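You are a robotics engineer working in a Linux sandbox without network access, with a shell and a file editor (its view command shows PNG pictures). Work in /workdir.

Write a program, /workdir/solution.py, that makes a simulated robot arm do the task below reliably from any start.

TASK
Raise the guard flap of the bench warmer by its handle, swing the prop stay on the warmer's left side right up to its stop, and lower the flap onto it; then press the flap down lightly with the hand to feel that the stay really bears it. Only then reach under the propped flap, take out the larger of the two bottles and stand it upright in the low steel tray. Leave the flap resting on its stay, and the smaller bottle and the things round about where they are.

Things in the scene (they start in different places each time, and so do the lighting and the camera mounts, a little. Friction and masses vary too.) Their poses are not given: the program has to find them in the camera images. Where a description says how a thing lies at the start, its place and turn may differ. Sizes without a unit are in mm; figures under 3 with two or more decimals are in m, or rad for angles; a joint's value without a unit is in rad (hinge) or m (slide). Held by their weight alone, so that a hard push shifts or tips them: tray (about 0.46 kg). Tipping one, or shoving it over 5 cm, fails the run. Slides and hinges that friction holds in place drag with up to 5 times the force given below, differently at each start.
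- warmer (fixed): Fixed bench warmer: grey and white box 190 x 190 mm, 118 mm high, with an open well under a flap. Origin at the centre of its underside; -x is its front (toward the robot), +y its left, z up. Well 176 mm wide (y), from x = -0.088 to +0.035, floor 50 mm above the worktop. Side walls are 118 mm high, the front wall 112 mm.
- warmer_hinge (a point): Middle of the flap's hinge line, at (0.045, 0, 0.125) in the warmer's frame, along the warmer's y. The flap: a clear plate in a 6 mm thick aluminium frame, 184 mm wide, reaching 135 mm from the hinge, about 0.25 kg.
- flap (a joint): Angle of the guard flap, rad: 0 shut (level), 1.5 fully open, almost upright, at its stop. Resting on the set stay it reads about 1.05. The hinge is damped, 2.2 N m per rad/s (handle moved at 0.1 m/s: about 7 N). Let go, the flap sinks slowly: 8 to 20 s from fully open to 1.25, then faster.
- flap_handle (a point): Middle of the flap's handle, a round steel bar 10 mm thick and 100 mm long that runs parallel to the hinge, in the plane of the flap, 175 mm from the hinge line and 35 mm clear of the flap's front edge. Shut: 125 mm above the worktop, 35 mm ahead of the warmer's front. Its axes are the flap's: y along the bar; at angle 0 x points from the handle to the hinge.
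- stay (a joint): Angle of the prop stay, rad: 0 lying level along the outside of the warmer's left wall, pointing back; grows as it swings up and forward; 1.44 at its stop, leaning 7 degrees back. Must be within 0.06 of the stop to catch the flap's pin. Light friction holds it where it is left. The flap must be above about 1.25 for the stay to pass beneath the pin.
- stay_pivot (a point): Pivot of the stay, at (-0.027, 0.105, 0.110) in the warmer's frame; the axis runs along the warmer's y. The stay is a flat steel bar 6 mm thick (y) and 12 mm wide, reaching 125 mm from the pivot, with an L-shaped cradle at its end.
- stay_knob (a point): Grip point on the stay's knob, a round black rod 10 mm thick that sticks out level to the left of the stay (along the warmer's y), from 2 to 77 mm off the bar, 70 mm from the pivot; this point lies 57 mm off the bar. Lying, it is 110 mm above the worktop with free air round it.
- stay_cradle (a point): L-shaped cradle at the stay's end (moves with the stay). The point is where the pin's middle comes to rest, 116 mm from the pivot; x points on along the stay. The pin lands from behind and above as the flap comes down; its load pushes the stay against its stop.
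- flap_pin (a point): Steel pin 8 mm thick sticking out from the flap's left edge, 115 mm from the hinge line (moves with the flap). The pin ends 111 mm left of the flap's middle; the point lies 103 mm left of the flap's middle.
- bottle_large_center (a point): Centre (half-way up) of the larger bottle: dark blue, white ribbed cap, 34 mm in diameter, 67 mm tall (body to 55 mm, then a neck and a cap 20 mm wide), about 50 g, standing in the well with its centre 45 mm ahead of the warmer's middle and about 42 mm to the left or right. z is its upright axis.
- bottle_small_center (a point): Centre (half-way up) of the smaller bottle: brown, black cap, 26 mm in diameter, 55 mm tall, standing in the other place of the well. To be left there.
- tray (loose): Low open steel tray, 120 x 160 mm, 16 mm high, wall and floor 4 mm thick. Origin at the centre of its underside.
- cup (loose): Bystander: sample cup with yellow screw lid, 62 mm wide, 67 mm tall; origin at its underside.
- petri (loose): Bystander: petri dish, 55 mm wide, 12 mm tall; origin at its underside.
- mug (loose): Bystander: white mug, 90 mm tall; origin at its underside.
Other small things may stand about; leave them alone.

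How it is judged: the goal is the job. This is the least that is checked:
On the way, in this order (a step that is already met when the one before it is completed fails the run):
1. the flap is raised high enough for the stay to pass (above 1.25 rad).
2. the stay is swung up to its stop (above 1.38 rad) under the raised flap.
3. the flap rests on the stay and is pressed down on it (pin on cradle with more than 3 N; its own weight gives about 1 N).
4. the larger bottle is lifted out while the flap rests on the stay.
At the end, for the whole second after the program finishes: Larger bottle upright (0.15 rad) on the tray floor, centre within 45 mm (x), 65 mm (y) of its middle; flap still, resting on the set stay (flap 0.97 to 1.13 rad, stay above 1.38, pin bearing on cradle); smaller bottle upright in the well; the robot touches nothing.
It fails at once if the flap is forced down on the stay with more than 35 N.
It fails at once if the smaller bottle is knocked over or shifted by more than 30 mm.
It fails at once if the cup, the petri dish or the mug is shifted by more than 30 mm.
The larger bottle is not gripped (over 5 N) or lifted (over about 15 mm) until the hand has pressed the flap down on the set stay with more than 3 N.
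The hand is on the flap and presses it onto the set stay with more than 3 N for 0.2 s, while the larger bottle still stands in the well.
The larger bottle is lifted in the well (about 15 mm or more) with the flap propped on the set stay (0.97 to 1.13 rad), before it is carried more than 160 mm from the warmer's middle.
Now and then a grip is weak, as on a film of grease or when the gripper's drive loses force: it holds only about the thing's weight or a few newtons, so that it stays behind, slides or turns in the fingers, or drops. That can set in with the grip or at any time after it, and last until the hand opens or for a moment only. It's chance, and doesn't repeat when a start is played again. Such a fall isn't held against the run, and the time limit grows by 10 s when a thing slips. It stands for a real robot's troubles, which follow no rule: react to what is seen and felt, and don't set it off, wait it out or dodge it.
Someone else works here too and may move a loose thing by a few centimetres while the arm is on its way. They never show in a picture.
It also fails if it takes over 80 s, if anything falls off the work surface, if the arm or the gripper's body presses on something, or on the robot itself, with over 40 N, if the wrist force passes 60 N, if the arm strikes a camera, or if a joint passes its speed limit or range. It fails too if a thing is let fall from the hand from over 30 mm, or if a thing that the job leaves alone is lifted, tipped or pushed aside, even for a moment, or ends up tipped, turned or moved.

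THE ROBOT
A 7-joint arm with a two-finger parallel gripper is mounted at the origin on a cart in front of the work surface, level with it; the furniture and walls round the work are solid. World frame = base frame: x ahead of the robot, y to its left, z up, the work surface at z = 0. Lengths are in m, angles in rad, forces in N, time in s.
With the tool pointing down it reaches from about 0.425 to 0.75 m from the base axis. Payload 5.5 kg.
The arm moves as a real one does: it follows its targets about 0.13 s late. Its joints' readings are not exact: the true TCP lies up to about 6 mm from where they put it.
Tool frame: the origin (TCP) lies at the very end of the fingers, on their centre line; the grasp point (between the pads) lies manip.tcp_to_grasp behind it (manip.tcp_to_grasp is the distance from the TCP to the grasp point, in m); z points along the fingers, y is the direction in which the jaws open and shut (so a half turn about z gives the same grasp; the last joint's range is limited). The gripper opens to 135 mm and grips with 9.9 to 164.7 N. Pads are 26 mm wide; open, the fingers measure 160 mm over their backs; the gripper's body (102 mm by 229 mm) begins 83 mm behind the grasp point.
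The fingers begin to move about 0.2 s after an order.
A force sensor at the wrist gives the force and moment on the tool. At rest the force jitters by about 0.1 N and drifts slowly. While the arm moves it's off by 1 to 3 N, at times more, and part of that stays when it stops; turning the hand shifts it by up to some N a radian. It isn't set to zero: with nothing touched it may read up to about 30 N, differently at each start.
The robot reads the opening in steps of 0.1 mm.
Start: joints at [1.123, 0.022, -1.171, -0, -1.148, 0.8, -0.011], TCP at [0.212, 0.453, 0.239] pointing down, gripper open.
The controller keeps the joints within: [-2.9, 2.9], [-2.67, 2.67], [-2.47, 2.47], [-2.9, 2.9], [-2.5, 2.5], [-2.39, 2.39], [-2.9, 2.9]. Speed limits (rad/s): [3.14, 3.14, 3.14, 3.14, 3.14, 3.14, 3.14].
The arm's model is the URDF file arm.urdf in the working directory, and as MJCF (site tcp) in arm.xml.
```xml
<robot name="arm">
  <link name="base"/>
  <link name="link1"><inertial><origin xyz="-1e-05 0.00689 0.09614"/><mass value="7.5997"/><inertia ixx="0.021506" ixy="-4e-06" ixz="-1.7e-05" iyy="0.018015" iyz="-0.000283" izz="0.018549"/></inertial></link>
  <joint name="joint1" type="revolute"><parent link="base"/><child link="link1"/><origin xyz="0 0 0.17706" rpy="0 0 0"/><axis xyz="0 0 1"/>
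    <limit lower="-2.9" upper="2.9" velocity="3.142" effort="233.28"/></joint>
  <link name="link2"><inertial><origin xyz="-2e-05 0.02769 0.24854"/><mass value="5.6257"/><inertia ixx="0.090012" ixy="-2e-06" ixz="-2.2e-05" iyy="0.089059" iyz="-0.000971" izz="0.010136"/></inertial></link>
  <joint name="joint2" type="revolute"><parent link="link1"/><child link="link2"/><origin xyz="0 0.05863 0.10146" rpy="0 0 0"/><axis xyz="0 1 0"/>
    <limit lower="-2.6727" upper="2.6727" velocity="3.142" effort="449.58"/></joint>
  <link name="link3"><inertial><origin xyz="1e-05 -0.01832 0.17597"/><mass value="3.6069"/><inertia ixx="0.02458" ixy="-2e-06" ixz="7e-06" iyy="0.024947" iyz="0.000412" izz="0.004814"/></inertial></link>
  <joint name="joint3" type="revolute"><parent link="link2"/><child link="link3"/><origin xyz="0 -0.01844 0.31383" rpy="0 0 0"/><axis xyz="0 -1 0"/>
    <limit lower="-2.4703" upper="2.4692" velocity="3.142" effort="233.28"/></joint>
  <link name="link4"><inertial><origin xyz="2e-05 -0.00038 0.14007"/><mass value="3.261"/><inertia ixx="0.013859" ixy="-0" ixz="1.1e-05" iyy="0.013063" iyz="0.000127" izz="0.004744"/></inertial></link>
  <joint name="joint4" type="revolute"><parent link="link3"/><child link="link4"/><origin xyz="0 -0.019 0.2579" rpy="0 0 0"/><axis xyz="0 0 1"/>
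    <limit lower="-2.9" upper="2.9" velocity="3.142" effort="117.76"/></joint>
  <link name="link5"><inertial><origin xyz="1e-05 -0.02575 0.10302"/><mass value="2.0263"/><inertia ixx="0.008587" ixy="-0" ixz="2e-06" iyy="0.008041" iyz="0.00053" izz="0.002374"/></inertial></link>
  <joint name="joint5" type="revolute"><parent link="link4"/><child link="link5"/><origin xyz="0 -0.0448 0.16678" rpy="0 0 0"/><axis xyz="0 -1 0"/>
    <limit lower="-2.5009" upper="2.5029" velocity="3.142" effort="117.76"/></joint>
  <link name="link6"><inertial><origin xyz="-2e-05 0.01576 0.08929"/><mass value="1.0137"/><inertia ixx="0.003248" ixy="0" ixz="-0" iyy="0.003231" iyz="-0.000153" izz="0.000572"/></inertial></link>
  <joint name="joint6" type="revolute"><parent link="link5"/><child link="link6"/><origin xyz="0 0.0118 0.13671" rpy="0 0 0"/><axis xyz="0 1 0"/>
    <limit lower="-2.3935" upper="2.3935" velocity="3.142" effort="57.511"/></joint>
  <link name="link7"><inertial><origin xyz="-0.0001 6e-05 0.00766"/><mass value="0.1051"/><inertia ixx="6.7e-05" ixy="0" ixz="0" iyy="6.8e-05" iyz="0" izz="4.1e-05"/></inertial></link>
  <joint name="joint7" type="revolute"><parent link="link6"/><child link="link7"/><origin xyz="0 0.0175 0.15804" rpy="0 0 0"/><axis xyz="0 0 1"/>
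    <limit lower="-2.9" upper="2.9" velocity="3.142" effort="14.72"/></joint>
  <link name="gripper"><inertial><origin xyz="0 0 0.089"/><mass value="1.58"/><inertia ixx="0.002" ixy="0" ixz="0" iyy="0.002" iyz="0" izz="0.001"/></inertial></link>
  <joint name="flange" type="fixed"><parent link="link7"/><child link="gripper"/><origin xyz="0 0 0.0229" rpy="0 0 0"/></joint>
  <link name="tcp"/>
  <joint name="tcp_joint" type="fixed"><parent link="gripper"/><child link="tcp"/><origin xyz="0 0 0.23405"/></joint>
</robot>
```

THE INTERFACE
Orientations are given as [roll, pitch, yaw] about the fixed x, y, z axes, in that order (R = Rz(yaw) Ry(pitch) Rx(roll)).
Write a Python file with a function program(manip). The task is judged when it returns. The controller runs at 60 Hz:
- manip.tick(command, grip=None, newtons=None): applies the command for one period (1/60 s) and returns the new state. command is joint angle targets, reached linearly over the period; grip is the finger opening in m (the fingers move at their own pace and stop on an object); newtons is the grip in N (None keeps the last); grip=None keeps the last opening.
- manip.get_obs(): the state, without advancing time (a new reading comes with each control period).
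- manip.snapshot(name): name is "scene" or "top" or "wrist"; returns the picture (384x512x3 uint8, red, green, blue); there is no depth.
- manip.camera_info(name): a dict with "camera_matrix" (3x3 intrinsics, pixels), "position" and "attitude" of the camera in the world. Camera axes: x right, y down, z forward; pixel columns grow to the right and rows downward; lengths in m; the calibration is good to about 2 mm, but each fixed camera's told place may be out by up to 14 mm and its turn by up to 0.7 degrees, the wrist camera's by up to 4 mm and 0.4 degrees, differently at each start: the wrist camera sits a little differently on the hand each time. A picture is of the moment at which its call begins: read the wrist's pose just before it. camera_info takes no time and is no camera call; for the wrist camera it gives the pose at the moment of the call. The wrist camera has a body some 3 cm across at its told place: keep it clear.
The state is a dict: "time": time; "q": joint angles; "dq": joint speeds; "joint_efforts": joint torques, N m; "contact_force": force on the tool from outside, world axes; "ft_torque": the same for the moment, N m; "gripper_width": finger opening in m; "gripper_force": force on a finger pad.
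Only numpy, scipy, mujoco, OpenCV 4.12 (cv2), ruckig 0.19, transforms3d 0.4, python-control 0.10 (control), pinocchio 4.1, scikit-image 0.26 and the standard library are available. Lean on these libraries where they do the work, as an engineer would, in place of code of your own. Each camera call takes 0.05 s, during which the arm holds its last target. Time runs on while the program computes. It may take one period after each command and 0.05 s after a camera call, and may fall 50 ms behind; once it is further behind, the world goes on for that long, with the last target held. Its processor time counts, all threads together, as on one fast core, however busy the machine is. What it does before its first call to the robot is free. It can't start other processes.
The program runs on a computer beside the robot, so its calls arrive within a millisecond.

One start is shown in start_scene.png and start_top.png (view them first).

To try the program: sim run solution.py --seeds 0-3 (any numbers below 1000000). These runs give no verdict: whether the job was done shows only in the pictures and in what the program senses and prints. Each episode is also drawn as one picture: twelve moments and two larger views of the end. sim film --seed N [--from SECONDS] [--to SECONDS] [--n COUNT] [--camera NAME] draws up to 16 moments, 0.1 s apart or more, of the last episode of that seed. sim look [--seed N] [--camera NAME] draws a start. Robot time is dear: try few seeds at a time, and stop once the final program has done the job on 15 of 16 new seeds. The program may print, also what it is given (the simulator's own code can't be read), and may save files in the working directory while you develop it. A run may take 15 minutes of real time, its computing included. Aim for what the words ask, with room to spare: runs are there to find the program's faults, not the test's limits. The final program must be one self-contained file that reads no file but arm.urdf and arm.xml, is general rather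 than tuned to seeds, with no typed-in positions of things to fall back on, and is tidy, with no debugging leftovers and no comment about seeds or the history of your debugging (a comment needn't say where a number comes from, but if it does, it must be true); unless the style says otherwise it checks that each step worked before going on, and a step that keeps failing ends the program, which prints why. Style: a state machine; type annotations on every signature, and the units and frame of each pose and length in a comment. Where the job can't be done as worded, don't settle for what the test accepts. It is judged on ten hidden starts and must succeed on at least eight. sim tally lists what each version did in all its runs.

```bash
cd /workdir; ls -la; cat arm.xml; sim --help; nproc
```

View /workdir/start_scene.png

View /workdir/start_top.png

```text
total 584
drwxr-xr-x  3 agent agent   4096 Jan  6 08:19 .
drwxr-xr-x 23 root  root    4096 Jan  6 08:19 ..
-rw-r--r--  1 agent agent   3487 Jan  1  1970 arm.urdf
-rw-r--r--  1 agent agent   2418 Jan  1  1970 arm.xml
drwxr-xr-x  2 agent agent   4096 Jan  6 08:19 pics
-rw-r--r--  1 agent agent 362955 Jan  1  1970 start_scene.png
-rw-r--r--  1 agent agent 212844 Jan  1  1970 start_top.png
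<mujoco model="arm">
  <compiler angle="radian" eulerseq="XYZ"/>
  <worldbody>
    <body name="link1" pos="0 0 0.17706" euler="0 0 0">
      <joint name="joint1" axis="0 0 1" range="-2.9 2.9" armature="1.71"/>
      <inertial pos="-1e-05 0.00689 0.09614" mass="7.5997" fullinertia="0.021506 0.018015 0.018549 -4e-06 -1.7e-05 -0.000283"/>
      <body name="link2" pos="0 0.05863 0.10146" euler="0 0 0">
        <joint name="joint2" axis="0 1 0" range="-2.6727 2.6727" armature="3.37"/>
        <inertial pos="-2e-05 0.02769 0.24854" mass="5.6257" fullinertia="0.090012 0.089059 0.010136 -2e-06 -2.2e-05 -0.000971"/>
        <body name="link3" pos="0 -0.01844 0.31383" euler="0 0 0">
          <joint name="joint3" axis="0 -1 0" range="-2.4703 2.4692" armature="1.45"/>
          <inertial pos="1e-05 -0.01832 0.17597" mass="3.6069" fullinertia="0.02458 0.024947 0.004814 -2e-06 7e-06 0.000412"/>
          <body name="link4" pos="0 -0.019 0.2579" euler="0 0 0">
            <joint name="joint4" axis="0 0 1" range="-2.9 2.9" armature="2.5"/>
            <inertial pos="2e-05 -0.00038 0.14007" mass="3.261" fullinertia="0.013859 0.013063 0.004744 -0 1.1e-05 0.000127"/>
            <body name="link5" pos="0 -0.0448 0.16678" euler="0 0 0">
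              <joint name="joint5" axis="0 -1 0" range="-2.5009 2.5029" armature="1.46"/>
              <inertial pos="1e-05 -0.02575 0.10302" mass="2.0263" fullinertia="0.008587 0.008041 0.002374 -0 2e-06 0.00053"/>
              <body name="link6" pos="0 0.0118 0.13671" euler="0 0 0">
                <joint name="joint6" axis="0 1 0" range="-2.3935 2.3935" armature="0.541"/>
                <inertial pos="-2e-05 0.01576 0.08929" mass="1.0137" fullinertia="0.003248 0.003231 0.000572 0 -0 -0.000153"/>
                <body name="link7" pos="0 0.0175 0.15804" euler="0 0 0">
                  <joint name="joint7" axis="0 0 1" range="-2.9 2.9" armature="0.133"/>
                  <inertial pos="-0.0001 6e-05 0.00766" mass="0.1051" fullinertia="6.7e-05 6.8e-05 4.1e-05 0 0 0"/>
                  <body name="gripper" pos="0 0 0.0229" euler="0 0 0">
                    <inertial pos="0 0 0.089" mass="1.58" diaginertia="0.002 0.002 0.001"/>
                    <site name="tcp" pos="0 0 0.23405"/>
                  </body>
                </body>
              </body>
            </body>
          </body>
        </body>
      </body>
    </body>
  </worldbody>
</mujoco>usage: sim [-h] {run,look,film,tally} ...

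positional arguments:
  {run,look,film,tally}

options:
  -h, --help            show this help message and exit
4
```

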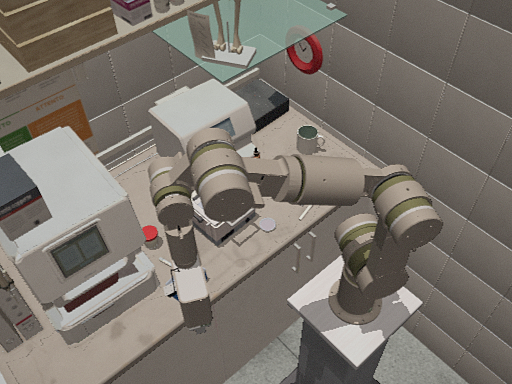

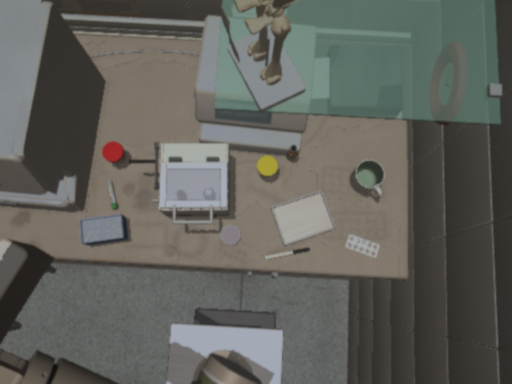

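```bash
cd /workdir; for c in run look film tally; do sim $c --help; done; ls pics; sim tally; python -c "import matplotlib; print(matplotlib.__version__)"; for s in 0 1 2 3; do sim look --seed $s --camera top; done
```

```text
usage: sim run [-h] [--seeds SEEDS] [--film] program

positional arguments:
  program

options:
  -h, --help     show this help message and exit
  --seeds SEEDS
  --film
usage: sim look [-h] [--seed SEED] [--camera CAMERA]

options:
  -h, --help       show this help message and exit
  --seed SEED
  --camera CAMERA
usage: sim film [-h] [--seed SEED] [--from START] [--to STOP] [--n N]
                [--camera CAMERA]

options:
  -h, --help       show this help message and exit
  --seed SEED
  --from START
  --to STOP
  --n N
  --camera CAMERA
usage: sim tally [-h] [program]

positional arguments:
  program

options:
  -h, --help  show this help message and exit
no runs yet
3.11.2
picture: /workdir/pics/look_1.png
picture: /workdir/pics/look_2.png
picture: /workdir/pics/look_3.png
picture: /workdir/pics/look_4.png
```

```bash
cd /workdir; python -c "
import cv2,numpy as np
ims=[cv2.imread(f'pics/look_{i}.png') for i in (1,2,3,4)]
print(ims[0].shape)
cv2.imwrite('m.png',np.vstack([np.hstack(ims[:2]),np.hstack(ims[2:])]))
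"; sim look --seed 0 --camera wrist
```

View /workdir/m.png

View /workdir/pics/look_5.png

```text
(384, 512, 3)
picture: /workdir/pics/look_5.png
```

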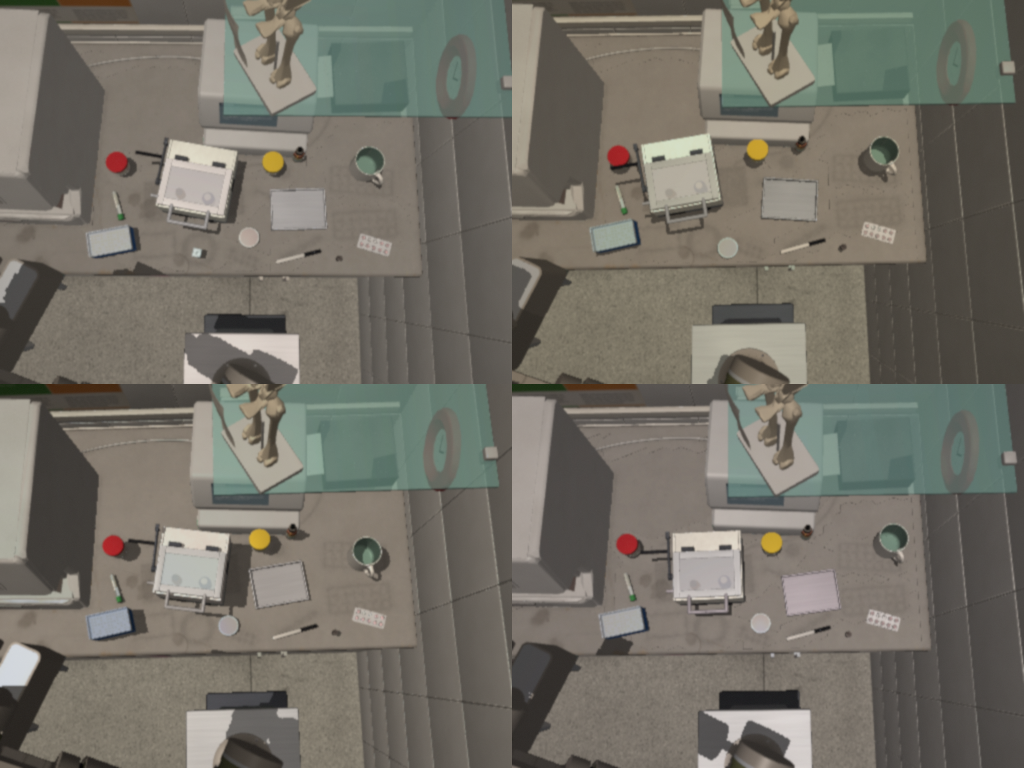

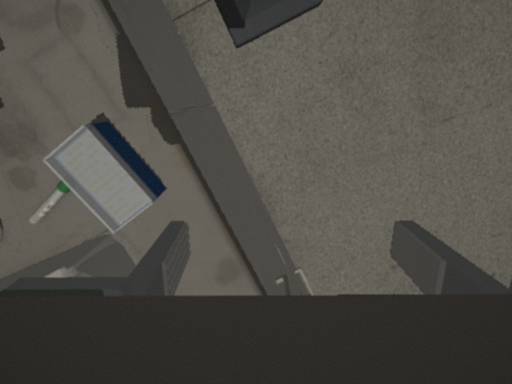

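```bash
cd /workdir; mkdir -p d; cat > p0.py <<'E'
import numpy as np, cv2, pickle, mujoco
def program(manip):
    np.set_printoptions(precision=4,suppress=True)
    o=manip.get_obs(); print(o); print(manip.tcp_to_grasp, [a for a in dir(manip) if a[0]!='_'])
    m=mujoco.MjModel.from_xml_path('arm.xml'); d=mujoco.MjData(m); d.qpos[:]=o['q']; mujoco.mj_kinematics(m,d)
    p=d.site_xpos[0]; R=d.site_xmat[0].reshape(3,3); print(p,R)
    from transforms3d.euler import euler2mat
    for n in ('scene','top','wrist'):
        c=manip.camera_info(n); print(n,c)
    print(R.T@(np.array(c['position'])-p)); 
    a=np.array(c['attitude']); print(R.T@(euler2mat(*a) if a.size==3 else a))
E
sim run p0.py --seeds 0
```

```text
seed 0: ran (1.3 s)
  peaks (forces smoothed over 0.04 s; joint_speed as a share of its limit): {'wrist_N': 0.02, 'joint_speed': 0.0}
  printed:
    {'time': 0.0, 'q': array([ 1.1226,  0.023 , -1.1715,  0.0001, -1.1481,  0.8002, -0.0114]), 'dq': array([-0.0036, -0.0015, -0.0033, -0.0001,  0.0023,  0.0056,  0.0008]), 'joint_efforts': array([ -0.0339, -52.7865,  47.2626,  -2.1851,   5.7407,  -0.0179,
             0.0326]), 'contact_force': array([  9.159 ,  17.9957, -30.1679]), 'ft_torque': array([ 0.8031, -0.0994,  0.1814]), 'gripper_force': 0.0, 'gripper_width': 0.135184}
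    0.0115 ['PlanningError', 'camera_info', 'get_obs', 'snapshot', 'tcp_to_grasp', 'tick']
    [0.2113 0.4528 0.238 ] [[-0.423  -0.9061 -0.0006]
     [-0.9061  0.423  -0.0011]
     [ 0.0013  0.0001 -1.    ]]
    scene {'camera_matrix': array([[519.7754,   0.    , 254.8808],
           [  0.    , 519.7754, 188.3718],
           [  0.    ,   0.    ,   1.    ]]), 'position': array([-0.3991,  0.7419,  1.4755]), 'attitude': array([-2.429 ,  0.0197, -2.3272])}
    top {'camera_matrix': array([[489.0281,   0.    , 251.3583],
           [  0.    , 489.0281, 194.0318],
           [  0.    ,   0.    ,   1.    ]]), 'position': array([ 0.2716, -0.0222,  1.4184]), 'attitude': array([-2.9454, -0.0018, -1.5739])}
    wrist {'camera_matrix': array([[313.62  ,   0.    , 254.6678],
           [  0.    , 313.62  , 188.8711],
           [  0.    ,   0.    ,   1.    ]]), 'position': array([0.1957, 0.3639, 0.4335]), 'attitude': array([ 2.8596, -0.0002,  2.7043])}
    [ 0.0874 -0.0234 -0.1954]
    [[-0.0005 -0.9602 -0.2794]
     [ 1.     -0.0005 -0.    ]
     [-0.0001 -0.2794  0.9602]]
1 run
```

```bash
cd /workdir; ls pics; python -c "
import cv2,numpy as np
for n in ('scene','top'):
  cv2.imwrite(f'big_{n}.png',cv2.resize(cv2.imread(f'start_{n}.png'),None,fx=3,fy=3,interpolation=cv2.INTER_CUBIC))
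"
```

View /workdir/big_scene.png

View /workdir/big_top.png

```text
look_1.png
look_2.png
look_3.png
look_4.png
look_5.png
```

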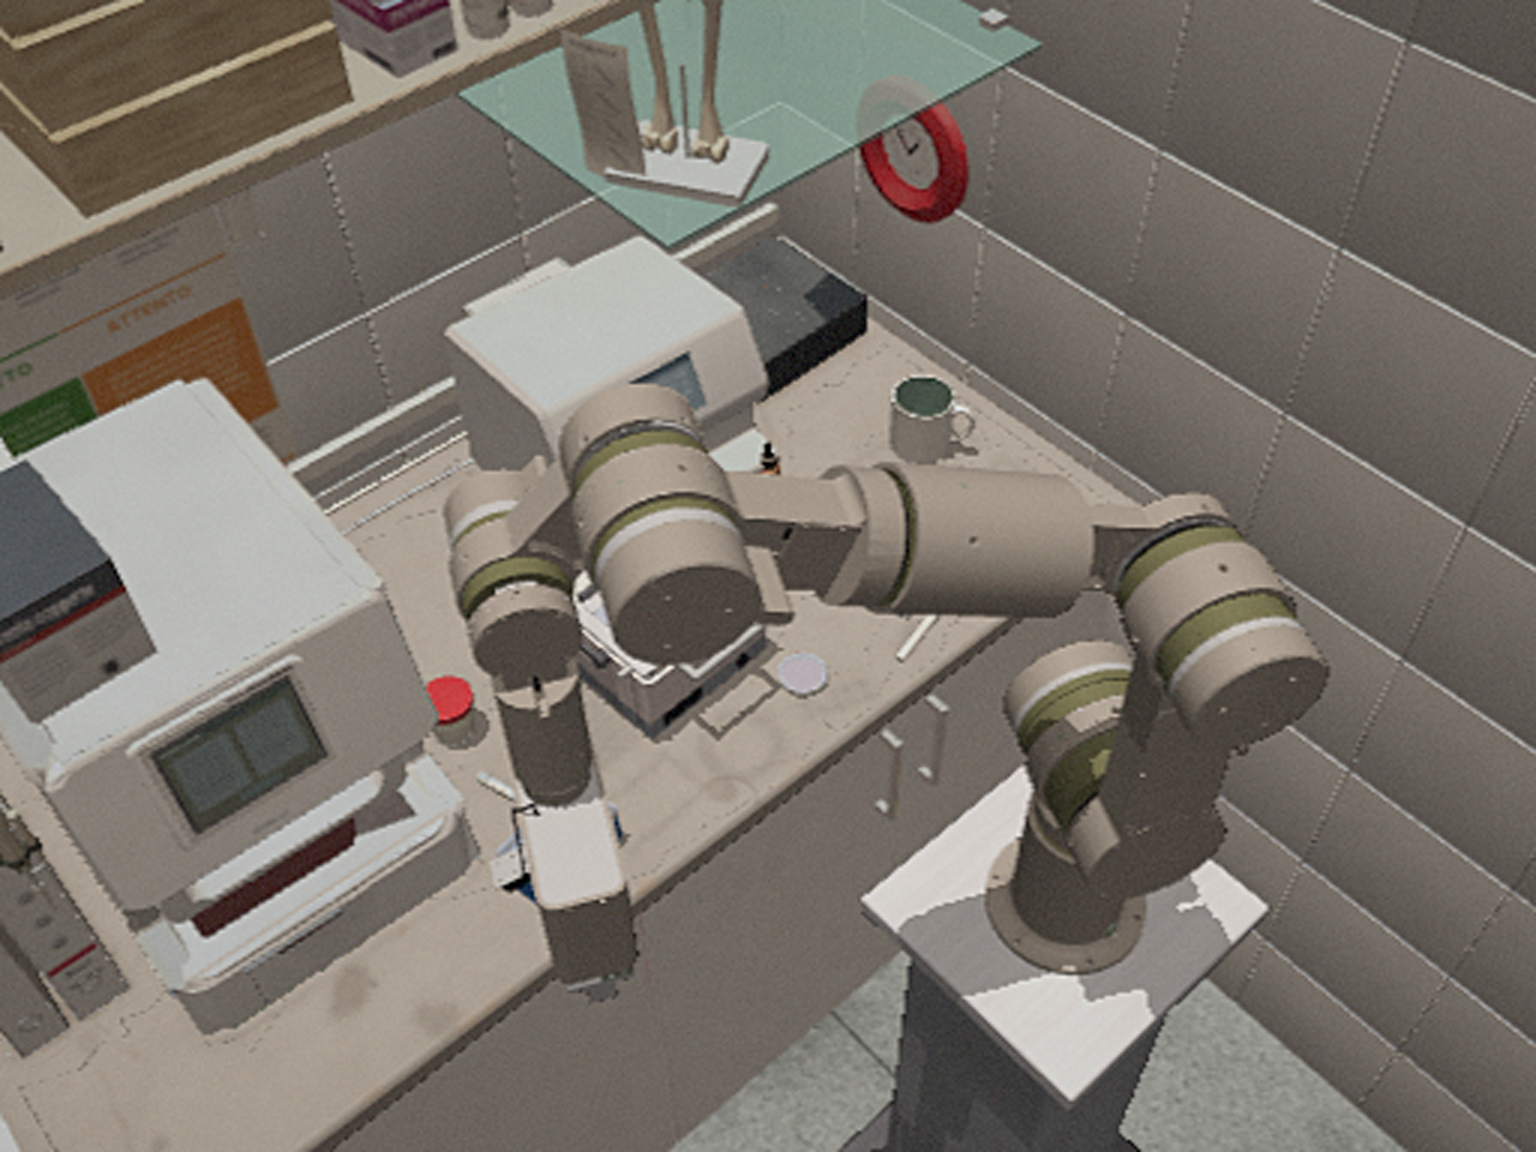

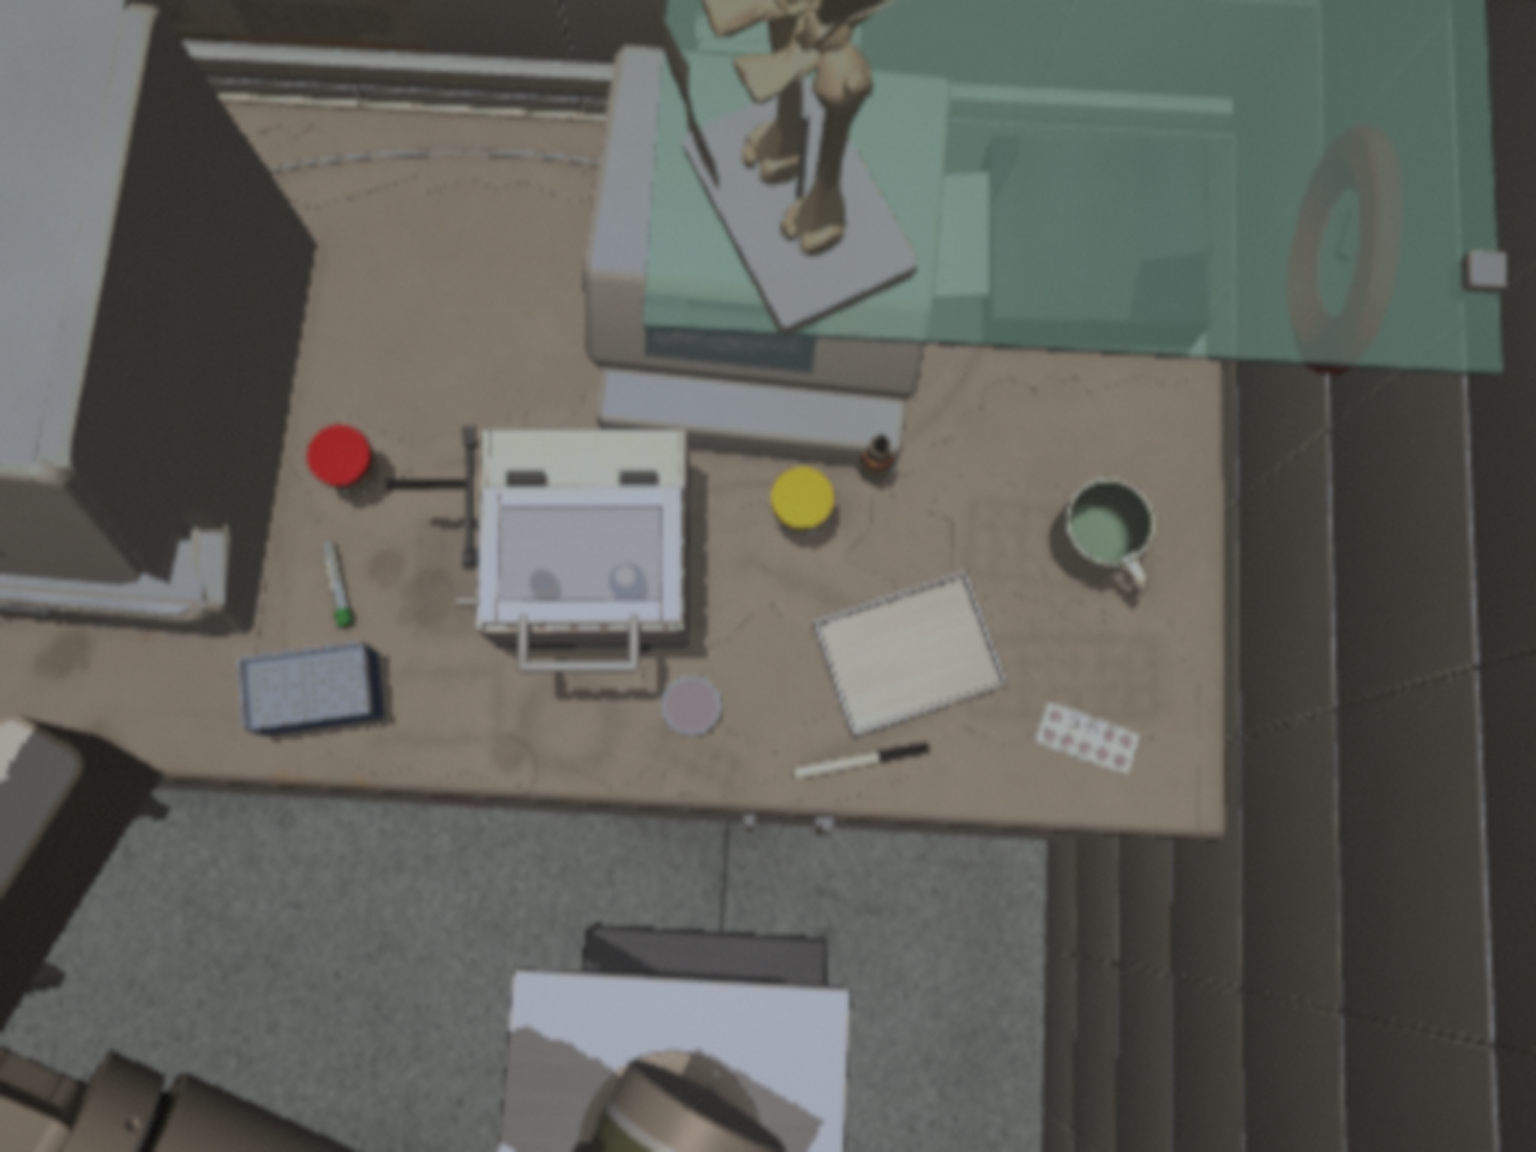

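```bash
cd /workdir; cat > base.py <<'E'
import numpy as np, cv2, pickle, mujoco
from scipy.spatial.transform import Rotation as Rot
from transforms3d.euler import euler2mat
np.set_printoptions(precision=4,suppress=True,linewidth=150)
M=mujoco.MjModel.from_xml_path('arm.xml'); D=mujoco.MjData(M)
Q0=np.array([0,-0.1,-1.2,0,-1.3,0.3,0]); W=np.array([0,1,2.,1,1,.5,0])+1e-3
def fk(q):
    D.qpos[:]=q; mujoco.mj_kinematics(M,D); return D.site_xpos[0].copy(),D.site_xmat[0].reshape(3,3).copy()
def ik(p,R,q,n=3):
    q=q.copy(); J=np.zeros((6,7))
    for _ in range(n):
        pc,Rc=fk(q); mujoco.mj_comPos(M,D); mujoco.mj_jacSite(M,D,J[:3],J[3:],0)
        e=np.r_[p-pc,cv2.Rodrigues(R@Rc.T)[0].ravel()]
        U,S,Vt=np.linalg.svd(J); dq=Vt[:6].T@(S/(S*S+1e-5)*(U.T@e)); n7=Vt[6]
        dq+=n7*np.clip(-0.5*(n7@(W*(q+dq-Q0)))/(n7@(W*n7)),-.1,.1)
        q+=dq*min(1,0.4/max(abs(dq).max(),1e-9))
    return q
def front(a): return np.array([[-np.cos(a),0,np.sin(a)],[0,1,0],[-np.sin(a),0,-np.cos(a)]])
def side(a): return front(a)@Rot.from_euler('z',-np.pi/2).as_matrix()
def Rz(a): return Rot.from_euler('z',a).as_matrix()
def Rx(a): return Rot.from_euler('x',a).as_matrix()
E
cat > t.py <<'E'
from base import *
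q=np.array([0.3,0.022,-1.171,0,-1.148,0.8,0]); r=np.radians
print(side(0))
for name,p,R in [('A',(.52,.15,.25),front(0)),('B',(.46,.15,.22),front(r(25))),
  ('h35',(.42,.14,.12),side(r(35))),('h35+',(.42,.12,.12),Rz(.25)@side(r(35))),('h35-',(.42,.18,.12),Rz(-.25)@side(r(35))),('h45',(.42,.14,.12),side(r(45))),('top',(.6,.14,.3),side(r(25))),
  ('knob',(.61,.31,.11),Rx(-.1)@side(r(30))),('knob+',(.57,.33,.11),Rz(.25)@Rx(-.1)@side(r(30))),('knob-',(.65,.31,.11),Rz(-.25)@Rx(-.1)@side(r(30))),
  ('bot',(.52,.1,.09),front(r(40))),('botup',(.42,.1,.2),front(r(40))),('tray',(.45,-.15,.04),Rz(-.3)@front(r(40)))]:
    qq=ik(np.array(p),R,q,100); pp,RR=fk(qq); print(name,qq,np.linalg.norm(pp-p).round(4)); print('    ',D.xpos[3],D.xpos[5],D.xpos[6])
E
python t.py
```

```text
[[-0. -1.  0.]
 [-1.  0.  0.]
 [ 0.  0. -1.]]
A [ 0.2703  0.1647 -0.9952 -0.     -1.1568  0.8249  0.2703] 0.0
     [0.0388 0.0525 0.5881] [0.4311 0.0949 0.7578] [0.5247 0.1331 0.665 ]
B [ 0.5618 -0.3895 -1.5998 -0.2271 -1.5956 -0.0398  0.5219] 0.0
     [-0.1223 -0.0295  0.5688] [0.2444 0.1273 0.7281] [0.2925 0.1348 0.5998]
h35 [ 0.8993 -0.6428 -2.1099 -0.4852 -1.741  -0.4437 -0.6288] 0.0
     [-0.1485 -0.1223  0.5297] [0.1588 0.1702 0.5945] [0.1936 0.1297 0.4681]
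h35+ [ 0.3076 -0.7716 -2.1228 -0.0357 -1.765  -0.5844 -1.51  ] 0.0
     [-0.2207 -0.0279  0.5035] [0.1933 0.0366 0.5975] [0.1945 0.0444 0.4605]
h35- [ 1.1281 -0.3658 -1.9571 -0.6035 -1.6678 -0.224  -0.1467] 0.0
     [-0.0844 -0.0842  0.5716] [0.1482 0.276  0.5883] [0.2025 0.2329 0.4699]
h45 [ 1.2816 -0.7559 -2.3513 -0.7679 -1.8445 -0.4945 -0.1899] 0.0
     [-0.0999 -0.1949  0.5069] [0.0705 0.1982 0.5275] [0.1387 0.1367 0.4256]
top [ 0.3478 -0.0787 -1.2013 -0.1446 -1.2963  0.3091 -1.2584] 0.0
     [-0.0369  0.0294  0.5914] [0.3419 0.0993 0.7812] [0.4295 0.1233 0.6784]
knob [ 0.8041  0.2024 -1.3868 -0.4561 -1.2532  0.0124 -0.718 ] 0.0
     [0.0148 0.0733 0.5859] [0.3523 0.3383 0.5979] [0.4139 0.3351 0.4753]
knob+ [ 0.8039  0.063  -1.5215 -0.3744 -1.3287 -0.1603 -0.964 ] 0.0
     [-0.0152  0.0421  0.5917] [0.3233 0.3059 0.6023] [0.3719 0.3022 0.474 ]
knob- [ 0.7988  0.3872 -1.1871 -0.5055 -1.1136  0.2789 -0.5017] 0.0
     [0.0539 0.1129 0.5691] [0.3918 0.3767 0.5893] [0.4688 0.3854 0.4761]
bot [ 0.567  -0.487  -2.1324 -0.4452 -1.5752 -0.6451  0.7317] 0.0
     [-0.1455 -0.045   0.5559] [0.2449 0.1331 0.5435] [0.2622 0.087  0.4154]
botup [ 0.9103 -0.8191 -2.0629 -0.5372 -1.8348 -0.3918  0.8541] 0.0
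     [-0.1724 -0.1564  0.4928] [0.1152 0.1201 0.6509] [0.1634 0.0885 0.5264]
tray [-0.4873 -0.6473 -2.3041  0.1672 -1.6913 -0.8889 -0.261 ] 0.0
     [-0.1484  0.1241  0.5289] [ 0.1953 -0.1295  0.485 ] [ 0.1869 -0.0863  0.355 ]
```

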